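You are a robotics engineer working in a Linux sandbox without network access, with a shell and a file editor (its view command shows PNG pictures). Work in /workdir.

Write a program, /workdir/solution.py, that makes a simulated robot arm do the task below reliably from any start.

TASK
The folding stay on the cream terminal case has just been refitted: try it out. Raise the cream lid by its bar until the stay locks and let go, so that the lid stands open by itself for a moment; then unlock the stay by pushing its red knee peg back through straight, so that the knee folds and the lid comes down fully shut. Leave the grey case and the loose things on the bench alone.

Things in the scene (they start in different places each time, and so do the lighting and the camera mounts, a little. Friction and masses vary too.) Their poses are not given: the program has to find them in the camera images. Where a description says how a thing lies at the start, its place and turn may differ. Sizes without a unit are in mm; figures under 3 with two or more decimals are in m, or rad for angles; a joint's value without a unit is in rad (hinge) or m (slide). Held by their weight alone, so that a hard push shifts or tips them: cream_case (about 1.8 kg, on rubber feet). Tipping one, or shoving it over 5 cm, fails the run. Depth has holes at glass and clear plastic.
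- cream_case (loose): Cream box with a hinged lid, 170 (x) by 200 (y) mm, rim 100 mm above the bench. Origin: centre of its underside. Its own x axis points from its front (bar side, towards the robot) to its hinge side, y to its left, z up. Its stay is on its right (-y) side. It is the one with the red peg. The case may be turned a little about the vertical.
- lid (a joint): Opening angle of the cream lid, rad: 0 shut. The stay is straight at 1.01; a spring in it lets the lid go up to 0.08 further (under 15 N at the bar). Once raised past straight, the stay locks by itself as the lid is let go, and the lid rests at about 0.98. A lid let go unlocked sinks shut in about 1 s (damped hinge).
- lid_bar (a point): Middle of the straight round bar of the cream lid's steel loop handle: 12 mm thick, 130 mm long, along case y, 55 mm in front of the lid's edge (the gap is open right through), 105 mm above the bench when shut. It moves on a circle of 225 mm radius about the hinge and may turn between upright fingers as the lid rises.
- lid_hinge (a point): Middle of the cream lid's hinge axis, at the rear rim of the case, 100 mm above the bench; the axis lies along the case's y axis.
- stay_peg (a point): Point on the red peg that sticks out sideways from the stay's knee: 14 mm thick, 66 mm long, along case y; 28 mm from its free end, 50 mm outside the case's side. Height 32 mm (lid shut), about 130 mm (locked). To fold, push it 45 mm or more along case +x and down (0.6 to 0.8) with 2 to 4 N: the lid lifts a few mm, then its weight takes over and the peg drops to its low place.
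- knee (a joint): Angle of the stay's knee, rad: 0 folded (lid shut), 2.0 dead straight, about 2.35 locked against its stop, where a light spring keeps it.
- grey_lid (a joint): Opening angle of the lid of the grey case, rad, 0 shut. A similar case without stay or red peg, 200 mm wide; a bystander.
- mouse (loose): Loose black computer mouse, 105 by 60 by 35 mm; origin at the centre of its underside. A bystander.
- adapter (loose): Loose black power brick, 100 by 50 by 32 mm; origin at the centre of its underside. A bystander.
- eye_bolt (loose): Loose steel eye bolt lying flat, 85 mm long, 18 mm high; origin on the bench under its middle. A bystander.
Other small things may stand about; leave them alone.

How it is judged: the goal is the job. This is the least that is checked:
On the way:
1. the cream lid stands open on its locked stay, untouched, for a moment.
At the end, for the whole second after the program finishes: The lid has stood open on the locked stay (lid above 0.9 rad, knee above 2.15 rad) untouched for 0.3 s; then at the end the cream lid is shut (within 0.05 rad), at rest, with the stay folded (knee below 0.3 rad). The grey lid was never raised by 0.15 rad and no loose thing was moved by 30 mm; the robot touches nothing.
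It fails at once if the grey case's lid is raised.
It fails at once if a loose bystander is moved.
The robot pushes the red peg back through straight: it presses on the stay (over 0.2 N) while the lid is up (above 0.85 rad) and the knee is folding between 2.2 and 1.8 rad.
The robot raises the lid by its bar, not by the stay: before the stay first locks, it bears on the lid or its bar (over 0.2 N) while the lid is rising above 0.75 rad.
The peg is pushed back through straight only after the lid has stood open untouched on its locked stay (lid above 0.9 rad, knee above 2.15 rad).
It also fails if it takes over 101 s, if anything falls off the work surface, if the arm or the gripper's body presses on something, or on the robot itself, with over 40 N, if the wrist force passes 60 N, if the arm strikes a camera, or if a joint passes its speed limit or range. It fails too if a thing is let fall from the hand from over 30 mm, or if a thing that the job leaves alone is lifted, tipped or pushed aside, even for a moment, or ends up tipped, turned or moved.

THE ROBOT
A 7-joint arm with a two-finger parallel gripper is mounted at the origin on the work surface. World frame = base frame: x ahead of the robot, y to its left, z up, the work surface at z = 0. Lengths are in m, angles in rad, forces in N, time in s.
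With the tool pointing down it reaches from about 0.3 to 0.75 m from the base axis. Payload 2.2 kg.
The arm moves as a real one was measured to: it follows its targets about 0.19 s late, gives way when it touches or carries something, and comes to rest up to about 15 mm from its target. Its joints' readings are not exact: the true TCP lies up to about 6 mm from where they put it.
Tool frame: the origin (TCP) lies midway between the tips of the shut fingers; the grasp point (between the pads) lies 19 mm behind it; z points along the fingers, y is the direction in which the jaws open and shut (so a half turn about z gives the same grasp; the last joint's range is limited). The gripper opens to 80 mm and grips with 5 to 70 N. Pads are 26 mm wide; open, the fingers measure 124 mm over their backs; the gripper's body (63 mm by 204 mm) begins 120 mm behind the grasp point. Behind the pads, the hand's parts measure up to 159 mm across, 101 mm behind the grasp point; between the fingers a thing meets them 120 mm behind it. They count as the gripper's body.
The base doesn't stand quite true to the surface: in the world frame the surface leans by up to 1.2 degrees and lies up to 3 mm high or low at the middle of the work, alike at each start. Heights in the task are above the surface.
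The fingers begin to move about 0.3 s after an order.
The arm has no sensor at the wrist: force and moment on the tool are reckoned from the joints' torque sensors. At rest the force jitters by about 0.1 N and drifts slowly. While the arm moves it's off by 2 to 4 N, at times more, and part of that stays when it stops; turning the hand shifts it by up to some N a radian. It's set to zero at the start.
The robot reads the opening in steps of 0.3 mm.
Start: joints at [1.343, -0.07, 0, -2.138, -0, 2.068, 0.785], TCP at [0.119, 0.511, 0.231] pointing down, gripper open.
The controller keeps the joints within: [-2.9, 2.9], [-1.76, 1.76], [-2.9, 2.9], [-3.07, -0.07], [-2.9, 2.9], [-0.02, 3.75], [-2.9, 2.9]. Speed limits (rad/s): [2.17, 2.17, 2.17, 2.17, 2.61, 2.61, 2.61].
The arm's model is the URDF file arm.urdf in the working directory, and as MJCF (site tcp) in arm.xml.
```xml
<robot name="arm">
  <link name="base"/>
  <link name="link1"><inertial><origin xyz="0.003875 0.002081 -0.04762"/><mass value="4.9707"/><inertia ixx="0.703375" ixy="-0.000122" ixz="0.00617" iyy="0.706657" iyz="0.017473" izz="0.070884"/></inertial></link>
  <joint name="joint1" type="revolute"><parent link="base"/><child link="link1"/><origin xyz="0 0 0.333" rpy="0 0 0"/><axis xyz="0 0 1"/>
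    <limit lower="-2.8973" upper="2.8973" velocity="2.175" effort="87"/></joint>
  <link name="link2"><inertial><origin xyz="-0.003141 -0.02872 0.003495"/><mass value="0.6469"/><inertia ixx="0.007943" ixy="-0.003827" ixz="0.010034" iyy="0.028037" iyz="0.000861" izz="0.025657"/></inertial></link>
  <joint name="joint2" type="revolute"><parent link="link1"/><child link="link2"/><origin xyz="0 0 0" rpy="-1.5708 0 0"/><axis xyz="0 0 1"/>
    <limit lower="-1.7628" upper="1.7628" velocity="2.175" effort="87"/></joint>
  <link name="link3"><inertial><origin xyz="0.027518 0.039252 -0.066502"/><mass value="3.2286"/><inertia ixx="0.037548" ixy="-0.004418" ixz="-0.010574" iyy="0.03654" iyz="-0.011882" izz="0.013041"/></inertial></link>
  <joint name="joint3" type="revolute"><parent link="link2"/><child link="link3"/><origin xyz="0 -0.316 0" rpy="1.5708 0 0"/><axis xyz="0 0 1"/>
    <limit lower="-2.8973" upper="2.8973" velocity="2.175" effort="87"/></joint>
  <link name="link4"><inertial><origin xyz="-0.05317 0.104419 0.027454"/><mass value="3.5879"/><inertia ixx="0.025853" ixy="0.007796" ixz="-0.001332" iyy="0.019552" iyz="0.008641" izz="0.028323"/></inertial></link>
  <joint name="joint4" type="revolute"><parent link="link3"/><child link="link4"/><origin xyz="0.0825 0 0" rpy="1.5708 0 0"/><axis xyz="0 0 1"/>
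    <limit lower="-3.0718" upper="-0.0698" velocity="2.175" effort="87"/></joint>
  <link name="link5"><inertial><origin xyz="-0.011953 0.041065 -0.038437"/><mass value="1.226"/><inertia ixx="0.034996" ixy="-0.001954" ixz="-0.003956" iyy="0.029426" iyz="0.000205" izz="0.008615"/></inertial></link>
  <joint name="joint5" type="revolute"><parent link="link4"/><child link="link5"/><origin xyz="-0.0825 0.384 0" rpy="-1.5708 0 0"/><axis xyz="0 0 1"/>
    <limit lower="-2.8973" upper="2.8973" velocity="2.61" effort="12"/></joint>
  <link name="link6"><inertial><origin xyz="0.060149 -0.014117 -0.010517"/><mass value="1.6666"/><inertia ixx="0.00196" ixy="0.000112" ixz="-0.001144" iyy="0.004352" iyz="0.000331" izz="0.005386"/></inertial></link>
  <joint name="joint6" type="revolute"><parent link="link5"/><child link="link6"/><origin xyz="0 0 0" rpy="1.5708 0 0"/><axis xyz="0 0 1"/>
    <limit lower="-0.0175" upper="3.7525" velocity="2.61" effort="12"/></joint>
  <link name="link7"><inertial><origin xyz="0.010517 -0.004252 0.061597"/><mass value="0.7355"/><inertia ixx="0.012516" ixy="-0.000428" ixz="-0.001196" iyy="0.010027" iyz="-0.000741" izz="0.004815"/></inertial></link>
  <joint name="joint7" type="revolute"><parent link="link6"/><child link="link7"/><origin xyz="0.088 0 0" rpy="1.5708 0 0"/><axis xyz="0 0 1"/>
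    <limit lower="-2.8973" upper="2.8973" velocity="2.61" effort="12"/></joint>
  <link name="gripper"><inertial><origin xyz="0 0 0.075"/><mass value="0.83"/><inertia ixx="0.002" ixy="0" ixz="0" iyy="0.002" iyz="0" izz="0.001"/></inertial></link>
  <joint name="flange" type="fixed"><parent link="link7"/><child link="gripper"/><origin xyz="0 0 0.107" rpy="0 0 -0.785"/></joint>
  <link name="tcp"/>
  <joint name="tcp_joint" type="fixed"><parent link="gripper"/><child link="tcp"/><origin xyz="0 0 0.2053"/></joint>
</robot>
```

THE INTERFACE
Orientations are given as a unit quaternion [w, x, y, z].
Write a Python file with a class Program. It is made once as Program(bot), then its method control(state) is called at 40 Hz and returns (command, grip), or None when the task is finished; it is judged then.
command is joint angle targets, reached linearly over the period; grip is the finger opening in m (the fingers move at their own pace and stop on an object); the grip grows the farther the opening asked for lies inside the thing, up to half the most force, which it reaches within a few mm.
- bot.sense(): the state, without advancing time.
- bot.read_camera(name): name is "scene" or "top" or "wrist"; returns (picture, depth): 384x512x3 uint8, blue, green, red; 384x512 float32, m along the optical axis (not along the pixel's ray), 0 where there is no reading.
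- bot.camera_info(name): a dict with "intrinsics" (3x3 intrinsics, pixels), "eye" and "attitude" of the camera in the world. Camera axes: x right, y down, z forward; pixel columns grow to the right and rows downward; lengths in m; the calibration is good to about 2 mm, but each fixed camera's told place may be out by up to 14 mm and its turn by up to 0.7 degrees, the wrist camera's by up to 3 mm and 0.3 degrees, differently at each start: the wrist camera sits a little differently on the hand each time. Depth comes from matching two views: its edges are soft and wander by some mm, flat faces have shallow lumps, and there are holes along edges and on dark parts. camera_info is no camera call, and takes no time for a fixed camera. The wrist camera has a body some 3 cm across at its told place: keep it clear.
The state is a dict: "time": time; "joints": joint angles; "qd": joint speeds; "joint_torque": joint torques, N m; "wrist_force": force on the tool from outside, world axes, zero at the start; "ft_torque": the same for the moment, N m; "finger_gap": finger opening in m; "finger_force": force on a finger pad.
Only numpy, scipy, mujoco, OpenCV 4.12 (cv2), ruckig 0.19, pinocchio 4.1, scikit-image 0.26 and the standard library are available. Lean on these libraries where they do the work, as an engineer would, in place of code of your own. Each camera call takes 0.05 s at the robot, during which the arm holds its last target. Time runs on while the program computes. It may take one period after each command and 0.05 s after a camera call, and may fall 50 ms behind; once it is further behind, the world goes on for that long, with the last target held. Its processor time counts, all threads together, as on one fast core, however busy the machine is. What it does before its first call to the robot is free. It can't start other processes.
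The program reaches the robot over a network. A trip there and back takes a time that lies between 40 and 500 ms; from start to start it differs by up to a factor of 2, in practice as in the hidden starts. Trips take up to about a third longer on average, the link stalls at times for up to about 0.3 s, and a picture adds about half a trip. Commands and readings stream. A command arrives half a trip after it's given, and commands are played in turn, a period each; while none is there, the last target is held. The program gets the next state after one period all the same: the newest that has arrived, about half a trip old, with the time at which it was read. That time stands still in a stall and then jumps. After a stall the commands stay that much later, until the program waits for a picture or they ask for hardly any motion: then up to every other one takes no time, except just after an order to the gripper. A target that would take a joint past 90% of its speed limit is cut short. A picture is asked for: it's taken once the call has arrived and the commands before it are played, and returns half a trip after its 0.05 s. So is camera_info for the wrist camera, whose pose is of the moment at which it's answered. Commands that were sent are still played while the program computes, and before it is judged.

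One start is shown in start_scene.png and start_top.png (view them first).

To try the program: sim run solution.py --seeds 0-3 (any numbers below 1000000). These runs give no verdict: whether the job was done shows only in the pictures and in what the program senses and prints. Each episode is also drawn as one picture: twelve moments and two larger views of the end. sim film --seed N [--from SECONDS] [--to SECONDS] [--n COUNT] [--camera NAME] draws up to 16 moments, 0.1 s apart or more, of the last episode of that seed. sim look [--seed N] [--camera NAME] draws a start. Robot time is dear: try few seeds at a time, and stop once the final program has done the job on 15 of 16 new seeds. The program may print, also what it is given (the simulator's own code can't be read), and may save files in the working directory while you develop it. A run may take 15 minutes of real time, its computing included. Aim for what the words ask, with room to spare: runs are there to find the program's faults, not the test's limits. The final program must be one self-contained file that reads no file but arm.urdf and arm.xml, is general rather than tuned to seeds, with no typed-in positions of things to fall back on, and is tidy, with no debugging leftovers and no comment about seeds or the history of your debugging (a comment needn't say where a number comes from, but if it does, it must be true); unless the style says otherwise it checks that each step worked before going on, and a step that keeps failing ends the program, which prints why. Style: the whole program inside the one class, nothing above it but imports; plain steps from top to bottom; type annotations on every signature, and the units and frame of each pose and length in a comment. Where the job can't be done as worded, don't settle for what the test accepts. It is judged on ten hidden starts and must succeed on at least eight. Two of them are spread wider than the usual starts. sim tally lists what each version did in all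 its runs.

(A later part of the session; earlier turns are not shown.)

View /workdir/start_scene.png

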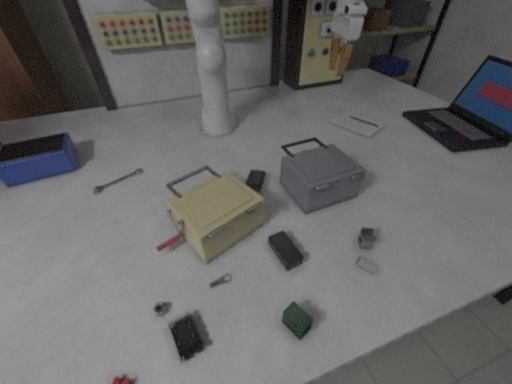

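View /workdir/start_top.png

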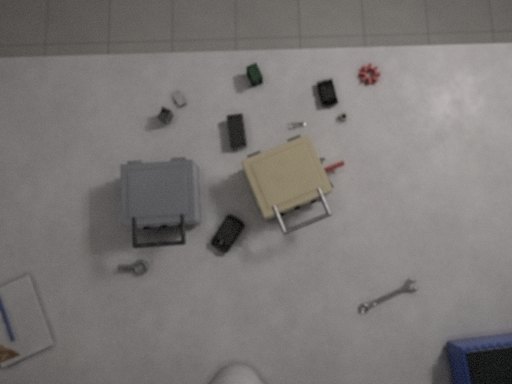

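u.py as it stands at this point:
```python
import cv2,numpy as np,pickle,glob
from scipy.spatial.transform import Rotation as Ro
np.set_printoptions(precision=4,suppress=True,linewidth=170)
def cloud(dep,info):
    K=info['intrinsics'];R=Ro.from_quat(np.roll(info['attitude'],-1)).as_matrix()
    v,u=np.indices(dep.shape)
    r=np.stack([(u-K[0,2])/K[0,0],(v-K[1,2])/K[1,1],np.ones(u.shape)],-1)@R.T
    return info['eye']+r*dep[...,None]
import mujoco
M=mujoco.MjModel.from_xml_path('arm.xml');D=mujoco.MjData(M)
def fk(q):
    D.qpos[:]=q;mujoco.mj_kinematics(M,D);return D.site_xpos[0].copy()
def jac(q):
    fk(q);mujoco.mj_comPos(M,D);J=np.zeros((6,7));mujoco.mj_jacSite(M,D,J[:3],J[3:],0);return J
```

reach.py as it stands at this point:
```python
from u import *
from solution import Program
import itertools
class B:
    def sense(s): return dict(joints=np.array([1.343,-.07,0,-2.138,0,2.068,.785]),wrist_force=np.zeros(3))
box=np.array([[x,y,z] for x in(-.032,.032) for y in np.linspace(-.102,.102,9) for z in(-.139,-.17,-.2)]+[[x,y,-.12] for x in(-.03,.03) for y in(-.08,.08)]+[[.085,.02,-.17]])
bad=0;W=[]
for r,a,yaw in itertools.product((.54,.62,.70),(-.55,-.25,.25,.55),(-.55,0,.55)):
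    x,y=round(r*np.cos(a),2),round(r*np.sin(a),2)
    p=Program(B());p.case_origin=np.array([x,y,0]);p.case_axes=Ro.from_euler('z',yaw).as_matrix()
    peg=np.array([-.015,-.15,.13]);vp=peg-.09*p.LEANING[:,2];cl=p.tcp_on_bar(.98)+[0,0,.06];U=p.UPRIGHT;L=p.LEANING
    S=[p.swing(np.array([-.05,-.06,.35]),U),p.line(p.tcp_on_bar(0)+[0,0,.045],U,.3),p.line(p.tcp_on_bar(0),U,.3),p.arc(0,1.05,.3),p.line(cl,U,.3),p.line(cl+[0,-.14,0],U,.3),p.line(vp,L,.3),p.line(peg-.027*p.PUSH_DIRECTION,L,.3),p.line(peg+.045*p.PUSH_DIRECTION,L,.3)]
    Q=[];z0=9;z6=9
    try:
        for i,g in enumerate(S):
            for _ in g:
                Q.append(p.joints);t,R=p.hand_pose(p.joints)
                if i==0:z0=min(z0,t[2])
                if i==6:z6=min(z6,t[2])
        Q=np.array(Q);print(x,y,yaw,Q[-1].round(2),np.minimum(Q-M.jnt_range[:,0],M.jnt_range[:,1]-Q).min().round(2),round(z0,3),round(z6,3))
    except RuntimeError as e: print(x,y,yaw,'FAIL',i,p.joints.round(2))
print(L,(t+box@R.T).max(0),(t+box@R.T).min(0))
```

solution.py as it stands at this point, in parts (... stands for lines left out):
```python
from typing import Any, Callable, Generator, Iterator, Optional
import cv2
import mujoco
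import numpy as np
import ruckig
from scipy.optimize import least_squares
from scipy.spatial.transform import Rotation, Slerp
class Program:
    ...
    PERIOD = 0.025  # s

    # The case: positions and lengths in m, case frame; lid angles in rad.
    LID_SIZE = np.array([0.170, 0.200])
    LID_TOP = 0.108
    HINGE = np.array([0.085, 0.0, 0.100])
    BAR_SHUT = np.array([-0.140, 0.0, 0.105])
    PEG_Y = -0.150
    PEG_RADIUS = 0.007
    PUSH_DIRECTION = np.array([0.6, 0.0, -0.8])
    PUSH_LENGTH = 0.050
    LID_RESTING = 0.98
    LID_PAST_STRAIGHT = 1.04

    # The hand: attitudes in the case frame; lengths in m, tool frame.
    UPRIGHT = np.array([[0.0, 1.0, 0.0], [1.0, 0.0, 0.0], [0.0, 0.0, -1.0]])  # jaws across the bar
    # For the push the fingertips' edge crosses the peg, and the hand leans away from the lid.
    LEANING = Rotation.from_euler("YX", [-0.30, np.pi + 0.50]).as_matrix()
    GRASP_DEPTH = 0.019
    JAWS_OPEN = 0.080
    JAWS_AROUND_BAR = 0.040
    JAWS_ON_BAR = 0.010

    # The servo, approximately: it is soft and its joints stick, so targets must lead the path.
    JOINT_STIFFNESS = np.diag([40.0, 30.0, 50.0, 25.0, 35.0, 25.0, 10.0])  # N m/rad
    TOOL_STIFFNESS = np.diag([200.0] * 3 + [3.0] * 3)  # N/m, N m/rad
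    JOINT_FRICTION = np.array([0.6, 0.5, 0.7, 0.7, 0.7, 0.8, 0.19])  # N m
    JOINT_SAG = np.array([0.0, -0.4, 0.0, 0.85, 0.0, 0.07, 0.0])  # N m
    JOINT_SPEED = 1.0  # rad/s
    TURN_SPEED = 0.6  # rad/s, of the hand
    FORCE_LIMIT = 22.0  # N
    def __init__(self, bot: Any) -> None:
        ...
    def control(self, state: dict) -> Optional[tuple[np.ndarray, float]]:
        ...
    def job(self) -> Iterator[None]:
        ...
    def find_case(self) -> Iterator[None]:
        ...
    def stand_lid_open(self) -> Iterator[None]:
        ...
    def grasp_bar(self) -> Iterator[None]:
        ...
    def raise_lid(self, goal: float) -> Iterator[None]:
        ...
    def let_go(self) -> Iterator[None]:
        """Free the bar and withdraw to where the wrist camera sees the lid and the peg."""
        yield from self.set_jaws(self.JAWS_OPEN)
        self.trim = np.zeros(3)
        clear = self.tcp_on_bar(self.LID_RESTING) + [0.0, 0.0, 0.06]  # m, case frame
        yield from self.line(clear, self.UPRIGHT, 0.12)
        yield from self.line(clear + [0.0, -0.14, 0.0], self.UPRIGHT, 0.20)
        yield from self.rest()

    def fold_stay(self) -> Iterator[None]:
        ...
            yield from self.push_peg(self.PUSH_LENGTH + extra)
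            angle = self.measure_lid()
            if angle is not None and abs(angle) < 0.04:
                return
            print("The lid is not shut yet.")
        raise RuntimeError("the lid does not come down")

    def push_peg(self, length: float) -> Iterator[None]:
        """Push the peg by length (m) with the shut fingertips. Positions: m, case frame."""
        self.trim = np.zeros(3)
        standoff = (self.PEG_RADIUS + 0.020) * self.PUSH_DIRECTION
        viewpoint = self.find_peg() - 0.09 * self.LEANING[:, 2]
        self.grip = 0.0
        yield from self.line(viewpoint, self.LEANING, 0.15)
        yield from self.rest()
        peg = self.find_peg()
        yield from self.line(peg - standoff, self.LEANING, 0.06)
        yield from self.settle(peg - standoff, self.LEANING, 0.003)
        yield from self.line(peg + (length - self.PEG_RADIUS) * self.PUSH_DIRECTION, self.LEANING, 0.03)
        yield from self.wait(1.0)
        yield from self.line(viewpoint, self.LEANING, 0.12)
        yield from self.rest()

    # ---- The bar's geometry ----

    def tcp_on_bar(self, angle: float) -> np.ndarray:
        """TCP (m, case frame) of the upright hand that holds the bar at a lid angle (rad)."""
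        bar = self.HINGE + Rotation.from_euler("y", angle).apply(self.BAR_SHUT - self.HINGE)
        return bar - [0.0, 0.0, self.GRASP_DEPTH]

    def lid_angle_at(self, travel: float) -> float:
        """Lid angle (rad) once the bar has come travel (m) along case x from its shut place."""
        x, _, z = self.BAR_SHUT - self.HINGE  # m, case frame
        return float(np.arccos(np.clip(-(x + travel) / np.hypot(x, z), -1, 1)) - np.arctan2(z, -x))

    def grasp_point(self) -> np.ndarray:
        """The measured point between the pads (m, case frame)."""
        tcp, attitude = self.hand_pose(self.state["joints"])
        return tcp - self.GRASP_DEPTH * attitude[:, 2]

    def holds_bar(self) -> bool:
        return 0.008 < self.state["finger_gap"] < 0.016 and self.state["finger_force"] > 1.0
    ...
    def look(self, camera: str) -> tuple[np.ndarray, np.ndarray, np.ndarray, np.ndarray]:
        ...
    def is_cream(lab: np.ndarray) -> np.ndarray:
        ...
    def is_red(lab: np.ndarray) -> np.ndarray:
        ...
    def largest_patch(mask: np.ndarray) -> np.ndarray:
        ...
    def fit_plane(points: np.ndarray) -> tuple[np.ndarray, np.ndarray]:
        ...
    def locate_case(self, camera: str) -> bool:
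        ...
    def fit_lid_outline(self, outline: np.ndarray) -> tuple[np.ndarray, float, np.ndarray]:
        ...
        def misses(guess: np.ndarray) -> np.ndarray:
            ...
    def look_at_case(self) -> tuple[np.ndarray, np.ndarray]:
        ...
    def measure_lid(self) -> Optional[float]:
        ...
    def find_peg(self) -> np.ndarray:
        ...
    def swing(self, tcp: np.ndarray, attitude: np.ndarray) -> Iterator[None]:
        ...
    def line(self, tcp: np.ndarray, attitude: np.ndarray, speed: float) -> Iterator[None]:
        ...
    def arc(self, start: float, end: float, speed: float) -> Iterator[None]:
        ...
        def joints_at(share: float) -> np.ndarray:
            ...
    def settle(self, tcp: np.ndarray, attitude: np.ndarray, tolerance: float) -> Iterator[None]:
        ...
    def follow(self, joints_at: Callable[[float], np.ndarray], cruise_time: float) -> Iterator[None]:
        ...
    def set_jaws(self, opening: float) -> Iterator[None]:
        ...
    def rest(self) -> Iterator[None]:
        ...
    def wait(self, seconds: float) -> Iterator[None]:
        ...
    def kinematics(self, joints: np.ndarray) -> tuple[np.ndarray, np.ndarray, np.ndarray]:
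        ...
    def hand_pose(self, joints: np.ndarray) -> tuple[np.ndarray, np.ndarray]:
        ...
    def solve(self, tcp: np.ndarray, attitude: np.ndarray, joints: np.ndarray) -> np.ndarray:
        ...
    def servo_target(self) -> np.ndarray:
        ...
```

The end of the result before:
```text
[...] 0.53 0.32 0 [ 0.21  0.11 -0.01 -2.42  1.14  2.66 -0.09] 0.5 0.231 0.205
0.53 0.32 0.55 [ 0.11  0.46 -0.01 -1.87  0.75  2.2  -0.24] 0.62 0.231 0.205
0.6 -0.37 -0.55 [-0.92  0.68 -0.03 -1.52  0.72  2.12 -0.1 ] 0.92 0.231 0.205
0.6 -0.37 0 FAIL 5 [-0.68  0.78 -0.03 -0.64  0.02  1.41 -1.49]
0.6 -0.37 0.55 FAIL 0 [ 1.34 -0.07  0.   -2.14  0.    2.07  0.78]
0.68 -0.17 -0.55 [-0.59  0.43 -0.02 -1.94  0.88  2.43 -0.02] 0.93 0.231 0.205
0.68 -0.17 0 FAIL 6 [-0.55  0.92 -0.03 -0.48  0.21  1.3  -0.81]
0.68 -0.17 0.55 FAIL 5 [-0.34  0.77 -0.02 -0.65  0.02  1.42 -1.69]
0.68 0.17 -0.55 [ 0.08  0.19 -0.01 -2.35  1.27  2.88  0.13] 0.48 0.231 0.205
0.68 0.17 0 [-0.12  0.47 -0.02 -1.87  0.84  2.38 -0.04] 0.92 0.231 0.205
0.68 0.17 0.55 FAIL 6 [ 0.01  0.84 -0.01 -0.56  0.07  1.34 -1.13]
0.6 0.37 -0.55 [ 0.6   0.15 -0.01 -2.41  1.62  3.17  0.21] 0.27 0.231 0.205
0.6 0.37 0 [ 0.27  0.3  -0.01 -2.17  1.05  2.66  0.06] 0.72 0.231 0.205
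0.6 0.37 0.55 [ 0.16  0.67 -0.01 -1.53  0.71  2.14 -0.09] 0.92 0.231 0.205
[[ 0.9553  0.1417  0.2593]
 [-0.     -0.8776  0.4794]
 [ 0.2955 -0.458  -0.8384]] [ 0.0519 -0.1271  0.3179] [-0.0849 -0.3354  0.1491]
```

```bash
cd /workdir; cat > ed.py <<'E'
s=open('solution.py').read()
def rep(a,b):
    global s
    assert s.count(a)==1,a
    s=s.replace(a,b);open('solution.py','w').write(s)
def between(a,b,c):
    global s
    i=s.index(a);j=s.index(b,i);s=s[:i]+c+s[j:];open('solution.py','w').write(s)
E
python3 - <<'E'
from ed import *
between("    # For the push the","    GRASP_DEPTH",'''    # For the push the hand leans towards case -x and, to clear the lid, case -y: rad, best first.
    LEANS = ((0.45, 0.45), (0.6, 0.4), (0.3, 0.45), (0.75, 0.35), (0.15, 0.45), (0.9, 0.3), (0.0, 0.45), (-0.15, 0.45))
''')
rep("PEG_Y = -0.150","PEG_Y = -0.154")
rep("[0.0, -0.14, 0.0]","[0.0, -0.10, 0.0]")
between("    def push_peg","    # ---- The bar's",'''    def push_peg(self, length: float) -> Iterator[None]:
        """Push the peg by length (m) with the edge of the shut fingertips. Positions: m, case frame."""
        self.trim, self.grip = np.zeros(3), 0.0
        viewpoint, attitude = self.plan_push(self.find_peg())
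        yield from self.swing(viewpoint, attitude)
        yield from self.rest()
        contact = self.find_peg() - self.PEG_RADIUS * self.PUSH_DIRECTION
        ready = contact - 0.018 * self.PUSH_DIRECTION
        yield from self.line(ready, attitude, 0.06)
        yield from self.settle(ready, attitude, 0.003)
        yield from self.line(contact + length * self.PUSH_DIRECTION, attitude, 0.03)
        yield from self.wait(1.0)
        yield from self.line(viewpoint, attitude, 0.12)
        yield from self.rest()

    def plan_push(self, peg: np.ndarray) -> tuple[np.ndarray, np.ndarray]:
        """A leaning hand pose aimed at the peg, with reach to spare for the push: m, case frame."""
        for pitch, roll in self.LEANS:
            attitude = Rotation.from_euler("YX", [-pitch, np.pi + roll]).as_matrix()
            viewpoint = peg - 0.085 * attitude[:, 2]
            try:
                elbows = [self.solve(tcp, attitude, self.joints)[3]
                          for tcp in (viewpoint, peg + self.PUSH_LENGTH * self.PUSH_DIRECTION)]  # rad
            except RuntimeError:
                continue
            if -2.85 < min(elbows) and max(elbows) < -0.9:
                return viewpoint, attitude
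        raise RuntimeError("the peg is out of the arm's reach")

''')
E
cat > reach.py <<'E'
from u import *
from solution import Program
import itertools
from scipy.spatial import cKDTree
class B:
    def sense(s): return dict(joints=np.array([1.343,-.07,0,-2.138,0,2.068,.785]),wrist_force=np.zeros(3))
ls=np.linspace
box=np.array([[x,y,z] for x in(-.032,0,.032) for y in ls(-.102,.102,21) for z in(-.139,-.17,-.2)]+[[x,y,-.12] for x in(-.02,.02) for y in ls(-.08,.08,9)]+[[.082,y,-.171] for y in(.004,.034)]+[[x,s*z*.28,z] for x in(-.013,.013) for s in(-1,1) for z in ls(-.11,0,12)])
lid=np.array([[x,y,.008] for x in ls(-.173,0,30) for y in ls(-.103,.1,30)]+[[x,y,z] for x in ls(-.231,-.17,10) for y in ls(-.072,.07,20) for z in(0,.011)])
op=lambda a:Ro.from_euler('y',a).apply(lid)+[.085,0,.1]
T1=cKDTree(op(.98));T2=cKDTree(np.vstack([op(a) for a in ls(0,1.02,40)]))
for r,a,yaw in itertools.product((.54,.62,.69),(-.5,-.25,.25,.55),(-.5,0,.5)):
    x,y=round(r*np.cos(a),2),round(r*np.sin(a),2)
    p=Program(B());p.case_origin=np.array([x,y,0]);p.case_axes=Ro.from_euler('z',yaw).as_matrix()
    peg=np.array([-.015,p.PEG_Y,.13]);cl=p.tcp_on_bar(.98)+[0,0,.06];U=p.UPRIGHT
    S=[p.swing(np.array([-.05,-.06,.35]),U),p.line(p.tcp_on_bar(0)+[0,0,.045],U,.3),p.line(p.tcp_on_bar(0),U,.3),p.arc(0,1.05,.3),p.line(cl,U,.3),p.line(cl+[0,-.10,0],U,.3)]
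    Q=[];c=[9,9,9];z=9
    try:
        for i,g in enumerate(S):
            for _ in g: Q.append(p.joints)
        i=6;vp,L=p.plan_push(peg)
        for k,g in enumerate([p.swing(vp,L),p.line(peg-.025*p.PUSH_DIRECTION,L,.3),p.line(peg+.045*p.PUSH_DIRECTION,L,.3)]):
            for _ in g:
                Q.append(p.joints);t,R=p.hand_pose(p.joints);P=t+box@R.T;c[k]=min(c[k],(T2 if k==2 else T1).query(P)[0].min());z=min(z,P[:-48,2].min())
        Q=np.array(Q);print(x,y,yaw,Q[-1].round(2),np.minimum(Q-M.jnt_range[:,0],M.jnt_range[:,1]-Q).min().round(2),'pitch',np.arcsin(L[2,0]).round(2),np.round(c,3),round(z,3))
    except RuntimeError as e: print(x,y,yaw,'FAIL',i,p.joints.round(2))
E
python3 reach.py; (cat solution.py devtail.py; echo EXTRA=1) > dev.py; sim run dev.py --seeds 1
```

```text
0.47 -0.26 -0.5 [-0.96  0.21 -0.04 -2.26  0.97  2.37 -0.58] 0.36 pitch 0.45 [0.02  0.064 0.031] 0.151
0.47 -0.26 0 [-0.92  0.53 -0.04 -1.74  0.7   2.   -0.67] 0.43 pitch 0.45 [0.027 0.064 0.031] 0.151
0.47 -0.26 0.5 [-0.85  0.82 -0.04 -1.27  0.66  1.7  -0.94] 0.61 pitch 0.6 [0.031 0.071 0.026] 0.148
0.52 -0.13 -0.5 [-0.67  0.05 -0.03 -2.5   1.18  2.56 -0.55] 0.37 pitch 0.45 [0.015 0.064 0.031] 0.151
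0.52 -0.13 0 [-0.7   0.36 -0.03 -2.03  0.83  2.2  -0.62] 0.37 pitch 0.45 [0.024 0.064 0.031] 0.151
0.52 -0.13 0.5 [-0.62  0.69 -0.03 -1.46  0.61  1.82 -0.72] 0.5 pitch 0.45 [0.03  0.064 0.031] 0.151
0.52 0.13 -0.5 [-0.1  -0.16 -0.02 -2.73  0.97  2.7   0.26] 0.21 pitch 0.15 [0.025 0.057 0.025] 0.163
0.52 0.13 0 [-0.19  0.06 -0.02 -2.49  1.17  2.55 -0.55] 0.37 pitch 0.45 [0.015 0.064 0.031] 0.151
0.52 0.13 0.5 [-0.22  0.37 -0.02 -2.02  0.82  2.19 -0.62] 0.37 pitch 0.45 [0.024 0.064 0.031] 0.151
0.46 0.28 -0.5 [ 0.16 -0.21 -0.01 -2.76  0.86  2.54  0.75] 0.22 pitch -0.15 [0.029 0.053 0.025] 0.163
0.46 0.28 0 [ 0.18 -0.08 -0.02 -2.65  1.12  2.7  -0.13] 0.27 pitch 0.3 [0.019 0.058 0.026] 0.158
0.46 0.28 0.5 [ 0.07  0.18 -0.02 -2.31  1.01  2.41 -0.57] 0.36 pitch 0.45 [0.019 0.064 0.031] 0.151
0.54 -0.3 -0.5 [-0.91  0.38 -0.04 -2.02  0.94  2.36 -0.46] 0.61 pitch 0.45 [0.019 0.064 0.031] 0.151
0.54 -0.3 0 [-0.89  0.76 -0.04 -1.37  0.68  1.91 -0.54] 0.69 pitch 0.45 [0.027 0.064 0.031] 0.151
0.54 -0.3 0.5 FAIL 6 [-0.6   0.45 -0.04 -1.17  0.02  1.62 -1.92]
0.6 -0.15 -0.5 [-0.61  0.23 -0.03 -2.27  1.14  2.57 -0.42] 0.64 pitch 0.45 [0.011 0.064 0.031] 0.151
0.6 -0.15 0 [-0.65  0.55 -0.03 -1.74  0.8   2.15 -0.5 ] 0.63 pitch 0.45 [0.023 0.064 0.031] 0.151
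0.6 -0.15 0.5 [-0.62  0.9  -0.03 -1.17  0.73  1.8  -0.75] 0.77 pitch 0.6 [0.026 0.071 0.026] 0.148
0.6 0.15 -0.5 [ 0.05  0.01 -0.02 -2.56  1.25  2.88  0.06] 0.3 pitch 0.3 [0.011 0.058 0.026] 0.158
0.6 0.15 0 [-0.13  0.23 -0.02 -2.26  1.13  2.57 -0.42] 0.63 pitch 0.45 [0.012 0.064 0.031] 0.151
0.6 0.15 0.5 [-0.17  0.56 -0.02 -1.72  0.79  2.15 -0.5 ] 0.64 pitch 0.45 [0.024 0.064 0.031] 0.151
0.53 0.32 -0.5 [ 0.32 -0.06 -0.01 -2.63  0.92  2.76  0.76] 0.34 pitch 0.0 [0.024 0.055 0.025] 0.167
0.53 0.32 0 [ 0.29  0.09 -0.02 -2.47  1.46  2.82 -0.42] 0.35 pitch 0.45 [0.002 0.064 0.031] 0.151
0.53 0.32 0.5 [ 0.13  0.35 -0.01 -2.06  0.96  2.4  -0.45] 0.62 pitch 0.45 [0.018 0.064 0.031] 0.151
0.61 -0.33 -0.5 [-0.86  0.55 -0.03 -1.76  0.89  2.33 -0.33] 0.88 pitch 0.45 [0.019 0.064 0.031] 0.151
0.61 -0.33 0 [-0.87  0.91 -0.03 -1.16  0.81  1.96 -0.59] 0.85 pitch 0.6 [0.022 0.071 0.026] 0.148
0.61 -0.33 0.5 FAIL 5 [-0.58  0.78 -0.03 -0.63  0.02  1.41 -1.88]
0.67 -0.17 -0.5 [-0.57  0.38 -0.02 -2.04  1.06  2.56 -0.29] 0.86 pitch 0.45 [0.009 0.064 0.031] 0.151
0.67 -0.17 0 [-0.63  0.76 -0.03 -1.4   0.75  2.08 -0.37] 0.89 pitch 0.45 [0.024 0.064 0.031] 0.151
0.67 -0.17 0.5 FAIL 5 [-0.37  0.82 -0.03 -0.56  0.02  1.38 -1.67]
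0.67 0.17 -0.5 [ 0.15  0.19 -0.02 -2.35  1.65  3.02 -0.3 ] 0.37 pitch 0.45 [0.001 0.064 0.031] 0.151
0.67 0.17 0 [-0.08  0.39 -0.02 -2.04  1.06  2.56 -0.29] 0.86 pitch 0.45 [0.009 0.064 0.031] 0.151
0.67 0.17 0.5 [-0.14  0.76 -0.02 -1.4   0.74  2.07 -0.37] 0.89 pitch 0.45 [0.024 0.064 0.031] 0.151
0.59 0.36 -0.5 [ 0.56  0.11 -0.01 -2.5   1.27  3.16  0.49] 0.28 pitch 0.3 [0.015 0.058 0.026] 0.158
0.59 0.36 0 [ 0.33  0.24 -0.01 -2.27  1.35  2.84 -0.26] 0.55 pitch 0.45 [0.001 0.064 0.031] 0.151
0.59 0.36 0.5 [ 0.17  0.51 -0.01 -1.82  0.91  2.38 -0.32] 0.87 pitch 0.45 [0.017 0.064 0.031] 0.151
seed 1: ran (50.88 s, 0.23 s of it while the program computed)
  peaks (forces smoothed over 0.04 s; joint_speed as a share of its limit): {'wrist_N': 4.47, 'joint_speed': 0.41}
  printed:
    top True [ 0.598  -0.0791 -0.0104] -0.011 [0.1749 0.199 ]
    wrist True [ 0.616  -0.1064  0.0033] -0.003 [0.1674 0.1977]
    angle 0.954 F [-1.3 -1.1  0.9] [-0.0401 -0.0034  0.2898] 4.9 18.4417
    lid 0.9455429450023529 18.4417
    angle 0.998 F [ 0.5 -1.1 -0. ] [-0.0318 -0.0035  0.2955] 4.9 21.175
    lid 0.9910651505893455 21.175
    angle 1.019 F [-0.8  0.5 -0.5] [-0.0277 -0.0036  0.2979] 5.2 23.9333
    lid 1.0102477297615753 23.9333
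    angle 1.036 F [-1.9  0.4 -1.2] [-0.0244 -0.0037  0.2999] 5.2 26.2583
    lid 1.0298568839363091 26.2583
    lid 0.9794426430888288 33.1
    The lid stands by itself at 0.98 rad.
    peg [-0.0222 -0.154   0.1322] 33.1
    peg [-0.03   -0.154   0.1284] 37.5833
    lid 0.009957232976476684 48.2
    Done: the lid stood on its stay and is shut again.
    tag 351867
seed 1 drawn, picture: /workdir/pics/film_7_1.png
1 run
```

View /workdir/pics/film_7_1.png

```bash
cd /workdir; cat > show.py <<'E'
from u import *
import sys
log,pics,o,C=pickle.load(open('data/run_%s.pkl'%sys.argv[1],'rb'))
for st,q,g,k,j,tr in log[::int(sys.argv[2])]:
    print('%.2f'%st['time'],'/'.join(k[2:4]).ljust(22),((fk(j)-o)@C*1e3).round(0),((fk(st['joints'])-o)@C*1e3).round(1),(st['wrist_force']@C).round(1),round(st['finger_gap']*1e3,1),round(st['finger_force'],1))
I=[(cv2.cvtColor(p[1].astype('f4'),cv2.COLOR_Lab2BGR)*255).astype('u1') for p in pics[:2]+pics[-4:]]
cv2.imwrite('m.png',np.vstack([np.hstack(I[:3]),np.hstack(I[3:])]))
E
python3 show.py 351867 12
```

View /workdir/m.png

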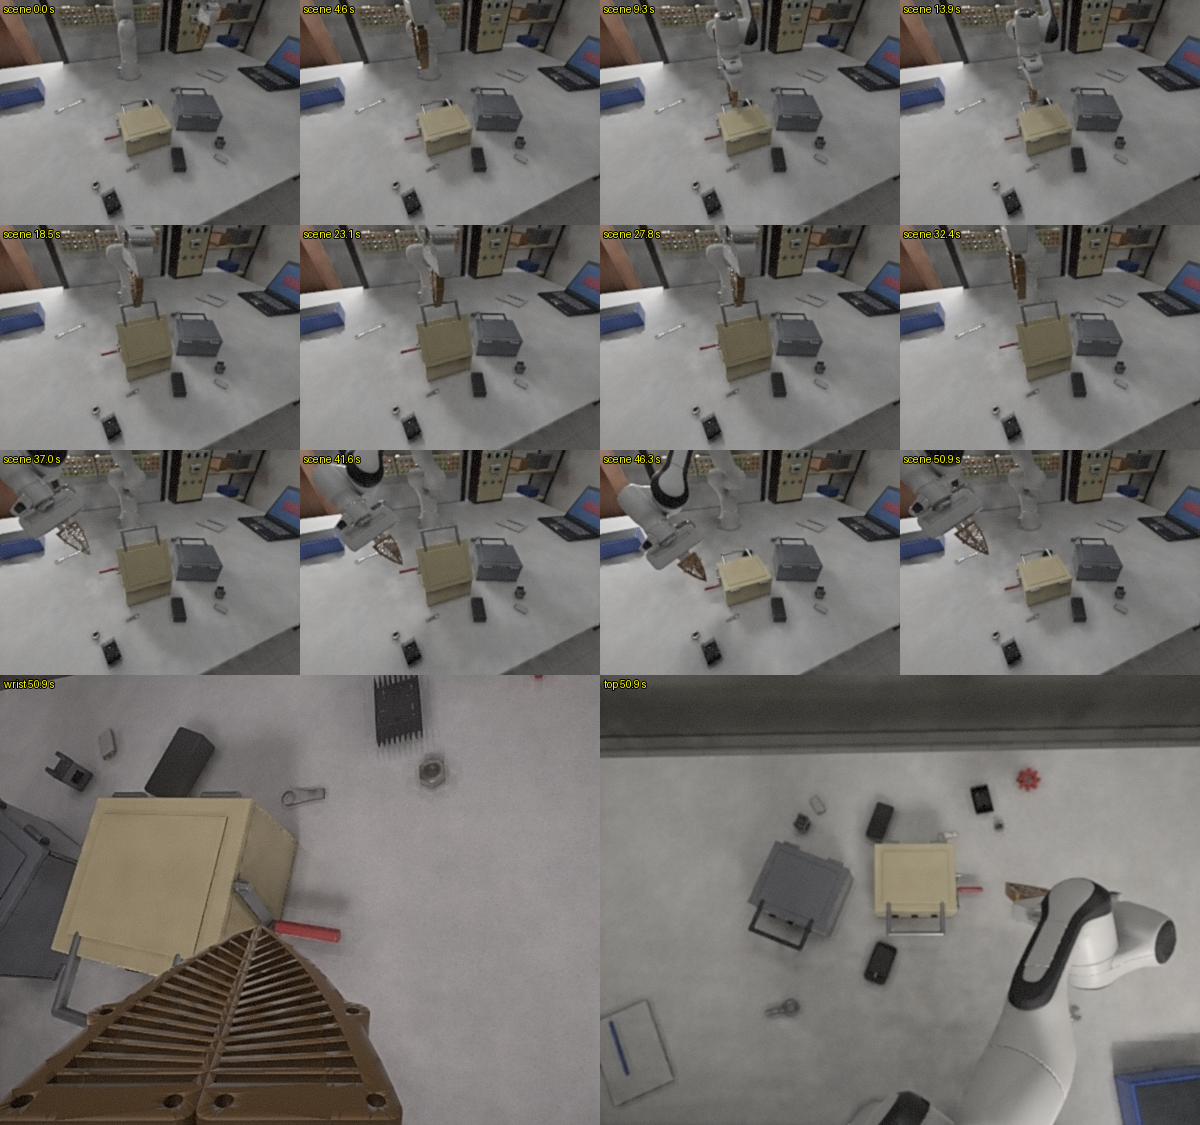

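```text
0.00 swing/follow           [-499.  616.  225.] [-499.   615.8  224.6] [0. 0. 0.] 80.4 0.0
0.85 swing/follow           [-467.  610.  229.] [-498.9  615.8  224.6] [-0.1  0.2  0.1] 80.4 0.0
1.17 swing/follow           [-361.  575.  243.] [-498.9  615.8  224.6] [-0.1  0.4  0.1] 80.4 0.0
1.46 swing/follow           [-242.  499.  260.] [-477.9  611.1  228. ] [-2.9  1.9 -0.8] 80.1 0.0
1.76 swing/follow           [-146.  394.  278.] [-376.4  580.2  240.6] [-0.8  1.4 -0.1] 80.1 0.0
2.08 swing/follow           [-80. 264. 297.] [-243.8  500.8  258.6] [ 1.   1.6 -0.7] 80.1 0.0
2.38 swing/follow           [-51. 121. 315.] [-147.7  396.4  276.5] [1.1 3.3 0.1] 80.1 0.0
2.62 swing/follow           [-57.  -2. 331.] [-91.7 294.3 291.1] [ 2.8  2.1 -0.5] 80.1 0.0
2.98 swing/follow           [-64. -39. 336.] [-51.6 124.7 312.8] [ 1.9  1.8 -0.5] 80.1 0.0
3.72 rest                   [-64. -40. 336.] [-66.9 -46.8 336. ] [ 1.5  2.2 -1.9] 80.1 0.0
5.04 grasp_bar/line         [-65. -39. 333.] [-66.4 -45.4 335.6] [ 0.2  2.8 -1.5] 80.1 0.0
5.35 grasp_bar/line         [-76. -33. 304.] [-66.4 -45.4 335.6] [ 0.3  2.8 -1.6] 80.1 0.0
5.63 grasp_bar/line         [-96. -23. 250.] [-66.2 -45.4 334.3] [-0.4  1.5  0.2] 79.3 0.0
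5.95 grasp_bar/line         [-116.  -12.  195.] [-69.6 -36.4 306.2] [ 0.3  1.6 -0.1] 50.2 0.0
6.24 grasp_bar/line         [-134.   -3.  147.] [-84.3 -26.8 261.4] [1.2 1.3 1.3] 40.0 0.0
6.55 grasp_bar/line         [-140.   -0.  131.] [-106.7  -16.1  203.3] [2.2 3.  0.1] 40.0 0.0
6.84 grasp_bar/settle       [-140.   -0.  131.] [-128.7   -5.8  152.2] [ 1.2  2.2 -1.8] 40.0 0.0
7.53 grasp_bar/line         [-140.   -0.  130.] [-140.7   -0.5  127.9] [-0.2  0.7  0.5] 40.0 0.0
7.84 grasp_bar/line         [-140.    0.  119.] [-140.7   -0.5  127.9] [-0.1  0.7  0.8] 40.0 0.0
8.12 grasp_bar/line         [-140.    0.  102.] [-140.6   -0.5  127.8] [0.4 0.7 1.3] 40.0 0.0
8.45 grasp_bar/line         [-140.    0.   89.] [-141.4   -0.4  122.5] [ 0.7  1.7 -0.1] 40.0 0.0
8.73 grasp_bar/line         [-140.    0.   86.] [-142.1   -0.7  106.6] [1.5 1.7 0. ] 40.0 0.0
9.45 grasp_bar/settle       [-140.    0.   86.] [-141.9   -1.4   85. ] [0.9 1.7 0.9] 40.0 0.0
9.74 grasp_bar/settle       [-138.    1.   87.] [-141.8   -1.5   85. ] [1.  1.9 1.2] 40.0 0.0
10.46 grasp_bar/settle       [-139.    2.   86.] [-138.8   -2.1   87. ] [1.4 1.2 0.1] 40.0 0.0
10.76 grasp_bar/settle       [-139.    3.   86.] [-139.    -2.1   86.8] [ 1.5  1.2 -0.1] 40.0 0.0
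11.51 grasp_bar/set_jaws     [-139.    3.   86.] [-140.8   -0.6   85.3] [ 1.8 -0.  -0.2] 40.0 0.0
11.81 grasp_bar/set_jaws     [-139.    3.   86.] [-140.8   -0.6   85.3] [ 1.6 -0.  -0.5] 40.0 0.0
12.07 grasp_bar/set_jaws     [-139.    3.   86.] [-140.8   -0.6   85.3] [ 1.7 -0.2 -0.4] 34.4 0.0
12.77 raise_lid/arc          [-139.    3.   86.] [-138.9   -0.6   85.6] [ 2.  -0.6 -0.6] 10.1 5.0
13.05 raise_lid/arc          [-139.    3.   93.] [-138.9   -0.6   85.6] [ 2.  -0.6 -0.6] 10.1 5.0
13.37 raise_lid/arc          [-138.    3.  107.] [-138.9   -0.6   85.7] [ 2.2 -0.6 -0.6] 10.1 5.0
13.68 raise_lid/arc          [-136.    3.  121.] [-138.8   -0.6   87.6] [ 1.2  0.2 -2.8] 10.1 4.8
13.99 raise_lid/arc          [-133.    3.  136.] [-138.2   -0.4   98.3] [ 1.  -2.5 -3.3] 10.1 4.9
14.28 raise_lid/arc          [-128.    3.  150.] [-136.6   -0.7  113.2] [-1.  -0.7 -2.9] 10.1 4.8
14.58 raise_lid/arc          [-123.    3.  165.] [-133.8   -1.   128.7] [ 1.2  0.7 -3.3] 10.1 4.8
14.86 raise_lid/arc          [-117.    3.  178.] [-130.6   -1.2  142. ] [ 0.1  0.8 -3.7] 10.1 4.8
15.18 raise_lid/arc          [-110.    3.  192.] [-125.8   -1.4  157.6] [ 0.3 -0.3 -3.1] 10.1 4.8
15.48 raise_lid/arc          [-103.    3.  204.] [-120.3   -1.6  171.5] [ 0.1 -0.9 -2.2] 10.1 4.8
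15.79 raise_lid/arc          [-94.   3. 217.] [-114.    -1.7  185.4] [-0.1 -0.4 -3.7] 10.1 4.8
16.07 raise_lid/arc          [-84.   3. 228.] [-107.4   -1.9  197.7] [ 0.1 -1.2 -2.6] 10.1 4.8
16.39 raise_lid/arc          [-74.   3. 239.] [-99.   -2.1 211. ] [ 0.1 -1.4 -3.4] 10.1 4.8
16.65 raise_lid/arc          [-63.   3. 250.] [-91.7  -2.3 221.3] [-0.6  0.1 -2.1] 10.1 4.8
16.93 raise_lid/arc          [-52.   3. 259.] [-82.9  -2.5 232.2] [-0.5 -0.2 -2.5] 10.1 4.8
17.27 raise_lid/arc          [-41.   3. 267.] [-71.5  -2.8 244.6] [-0.5 -0.7 -1. ] 10.1 4.8
17.57 raise_lid/arc          [-36.   3. 271.] [-61.   -3.  254.5] [-0.8 -0.  -1.6] 10.1 4.8
17.88 raise_lid/rest         [-36.   3. 271.] [-49.2  -3.3 264.4] [-0.1  0.4 -0.7] 10.1 4.9
19.65 raise_lid/arc          [-35.   3. 271.] [-40.2  -3.5 270.9] [-1.  -1.3  0.6] 10.1 4.9
19.93 raise_lid/arc          [-32.   3. 273.] [-40.2  -3.5 270.9] [-1.2 -1.4  0.7] 10.1 4.9
20.24 raise_lid/arc          [-29.   3. 275.] [-40.1  -3.5 271. ] [-1.6 -1.6  0.2] 10.1 4.9
20.50 raise_lid/rest         [-28.   3. 275.] [-38.5  -3.6 272.1] [-0.7 -1.1 -0.6] 10.1 4.9
22.35 raise_lid/arc          [-28.   3. 275.] [-31.6  -3.7 276.6] [ 0.2 -0.7  0.6] 10.1 4.9
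22.62 raise_lid/arc          [-25.   3. 277.] [-31.6  -3.7 276.6] [-0.1 -0.8  0.5] 10.1 4.9
22.95 raise_lid/arc          [-21.   3. 279.] [-31.5  -3.7 276.7] [ 0.2 -0.1  0.8] 10.1 4.9
23.25 raise_lid/arc          [-20.   3. 280.] [-29.8  -3.8 277.8] [ 0.7 -0.   0.5] 10.1 4.8
25.06 raise_lid/arc          [-20.   3. 280.] [-28.   -3.7 278.9] [-0.9  0.7 -0.7] 10.1 5.2
25.36 raise_lid/arc          [-16.   3. 282.] [-28.   -3.7 278.9] [-0.9  0.7 -0.6] 10.1 5.2
25.67 raise_lid/rest         [-16.   3. 282.] [-28.   -3.7 279. ] [-0.6  0.7 -0.6] 10.1 5.2
27.46 raise_lid/arc          [-16.   3. 282.] [-24.8  -3.8 280.9] [-1.9 -0.1 -1.3] 10.1 5.2
27.76 raise_lid/arc          [-18.   3. 281.] [-24.8  -3.8 280.9] [-1.9 -0.1 -1.3] 10.1 5.2
28.06 raise_lid/arc          [-23.   3. 278.] [-24.8  -3.8 280.9] [-1.7  0.1 -1.4] 10.1 5.2
28.35 raise_lid/arc          [-27.   3. 276.] [-25.2  -3.7 280.5] [-1.5 -0.8  0.7] 10.1 5.5
28.67 let_go/set_jaws        [-28.   3. 275.] [-28.1  -3.5 278.7] [-1.7 -1.8  0.3] 10.1 5.3
28.96 let_go/set_jaws        [-28.   3. 275.] [-31.7  -3.5 276.6] [-0.3 -0.2 -0.4] 10.1 5.3
29.25 let_go/set_jaws        [-28.   3. 275.] [-33.   -3.4 275.7] [0.  0.7 0.5] 10.1 5.2
29.57 let_go/set_jaws        [-28.   3. 275.] [-30.3  -3.2 276. ] [2.5 2.2 0.8] 23.5 0.0
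30.27 let_go/line            [-28.   3. 278.] [-28.9  -2.7 275.9] [ 1.1  1.  -0.1] 79.8 0.0
30.58 let_go/line            [-31.   2. 300.] [-28.9  -2.7 275.9] [1.1 1.2 0. ] 80.1 0.0
30.88 let_go/line            [-35.   0. 326.] [-29.   -2.6 277.4] [ 1.   0.6 -0.8] 80.1 0.0
31.12 let_go/line            [-36.   0. 331.] [-29.4  -2.5 292.3] [ 0.5  0.9 -0.6] 80.1 0.0
31.46 let_go/line            [-36. -14. 331.] [-34.1  -3.7 324.8] [1.4 1.  0.1] 80.1 0.0
31.77 let_go/line            [-36. -60. 331.] [-35.6  -4.  333.2] [-0.2  2.3 -1.2] 80.1 0.0
32.07 let_go/line            [-36. -96. 331.] [-37.5 -13.7 332. ] [ 1.1  2.1 -0.1] 80.1 0.0
32.38 let_go/rest            [ -36. -100.  331.] [-39.6 -58.7 330.7] [ 1.5  2.4 -0.3] 80.1 0.0
33.10 push_peg/swing         [ -36. -100.  331.] [ -38.6 -105.2  330.3] [ 0.   1.5 -0.3] 80.1 0.0
35.62 push_peg/swing         [ -37. -104.  313.] [ -38.6 -105.1  330.6] [-0.2  1.3  0.1] 80.1 0.0
35.92 push_peg/swing         [ -41. -124.  263.] [ -38.3 -104.6  330.5] [0.1 0.1 0.7] 80.1 0.0
36.21 push_peg/swing         [ -49. -165.  219.] [ -38.2 -103.3  317.1] [0.6 1.9 1.6] 65.9 0.0
36.51 push_peg/swing         [ -55. -190.  202.] [ -40.3 -119.7  271.4] [-0.2  0.1 -1. ] 36.0 0.0
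36.82 push_peg/rest          [ -56. -191.  201.] [ -50.6 -167.2  216.9] [-3.5 -1.1 -2.1] 5.1 0.0
37.52 push_peg/rest          [ -56. -191.  201.] [ -59.7 -196.1  195.7] [-3.6  0.6 -3. ] 0.5 0.0
38.81 push_peg/line          [ -55. -190.  199.] [ -59.7 -196.1  195.8] [-3.5  0.6 -3.3] 0.5 0.0
39.17 push_peg/line          [ -53. -183.  190.] [ -59.7 -196.1  195.8] [-3.6  0.8 -3.4] 0.5 0.0
39.45 push_peg/line          [ -50. -173.  175.] [ -59.  -195.3  195.4] [-5.4  0.  -2.7] 0.5 0.0
39.75 push_peg/line          [ -47. -163.  161.] [ -54.6 -187.1  189.1] [-3.7 -0.4 -3.2] 0.5 0.0
40.07 push_peg/line          [ -45. -155.  150.] [ -52.7 -175.9  175.4] [-4.7 -1.1 -1.6] 0.5 0.0
40.37 push_peg/settle        [ -45. -154.  148.] [ -50.6 -166.1  162.7] [-4.8  0.4 -2. ] 0.5 0.0
41.08 push_peg/settle        [ -44. -154.  149.] [ -47.7 -154.6  146.2] [-3.3  0.2 -1.8] 0.5 0.0
41.37 push_peg/settle        [ -43. -154.  150.] [ -47.6 -154.7  146.2] [-3.   0.1 -1.5] 0.5 0.0
42.08 push_peg/line          [ -43. -154.  150.] [ -44.8 -155.   148.9] [-3.9  0.4 -2.2] 0.5 0.0
42.40 push_peg/line          [ -40. -154.  146.] [ -44.8 -155.   148.7] [-4.3  0.2 -2.1] 0.5 0.0
42.70 push_peg/line          [ -35. -154.  139.] [ -44.5 -155.1  148.7] [-4.4  0.3 -2.8] 0.5 0.0
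42.98 push_peg/line          [ -29. -154.  132.] [ -43.2 -154.4  146.2] [-4.7  0.5 -2.3] 0.5 0.0
43.30 push_peg/line          [ -24. -154.  125.] [ -38.2 -153.8  139.2] [-4.9  0.8 -2.5] 0.5 0.0
43.59 push_peg/line          [ -18. -154.  117.] [ -33.  -153.7  132. ] [-4.2  0.4 -2.4] 0.5 0.3
43.90 push_peg/line          [ -13. -154.  110.] [ -28.4 -153.7  127.7] [-4.7 -1.1 -0.1] 0.5 0.7
44.19 push_peg/line          [  -8. -154.  103.] [ -22.  -153.7  120.5] [-4.2  0.2 -0.8] 0.5 0.3
44.50 push_peg/line          [  -3. -154.   97.] [ -16.9 -153.6  110.6] [-3.9  0.2 -2.5] 0.5 0.0
44.80 push_peg/line          [  -2. -154.   96.] [ -11.6 -153.7  103.2] [-4.3 -0.  -2.4] 0.5 0.0
45.10 push_peg/wait          [  -2. -154.   96.] [  -6.8 -153.7   96.8] [-5.2 -0.7 -2.6] 0.5 0.0
45.40 push_peg/wait          [  -2. -154.   96.] [  -4.5 -153.9   94. ] [-3.2  0.2 -1.6] 0.5 0.0
45.68 push_peg/wait          [  -2. -154.   96.] [  -4.1 -154.2   94.3] [-3.7 -0.2 -2.1] 0.5 0.0
45.99 push_peg/line          [  -3. -154.   97.] [  -4.1 -154.2   94.3] [-4.  -0.3 -2.2] 0.5 0.0
46.28 push_peg/line          [ -11. -160.  113.] [  -4.1 -154.2   94.3] [-4.  -0.4 -2.2] 0.5 0.0
46.60 push_peg/line          [ -25. -170.  144.] [  -3.7 -154.7   94.8] [-4.5 -0.6 -2.7] 0.5 0.0
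46.88 push_peg/line          [ -40. -181.  175.] [  -8.4 -161.7  105.5] [-3.3  0.9 -3. ] 0.5 0.0
47.20 push_peg/line          [ -51. -189.  198.] [ -20.5 -174.   137.3] [-3.4 -0.6 -4.2] 0.5 0.0
47.50 push_peg/line          [ -53. -191.  203.] [ -35.7 -184.8  170.2] [-3.3 -0.1 -2.3] 0.5 0.0
```

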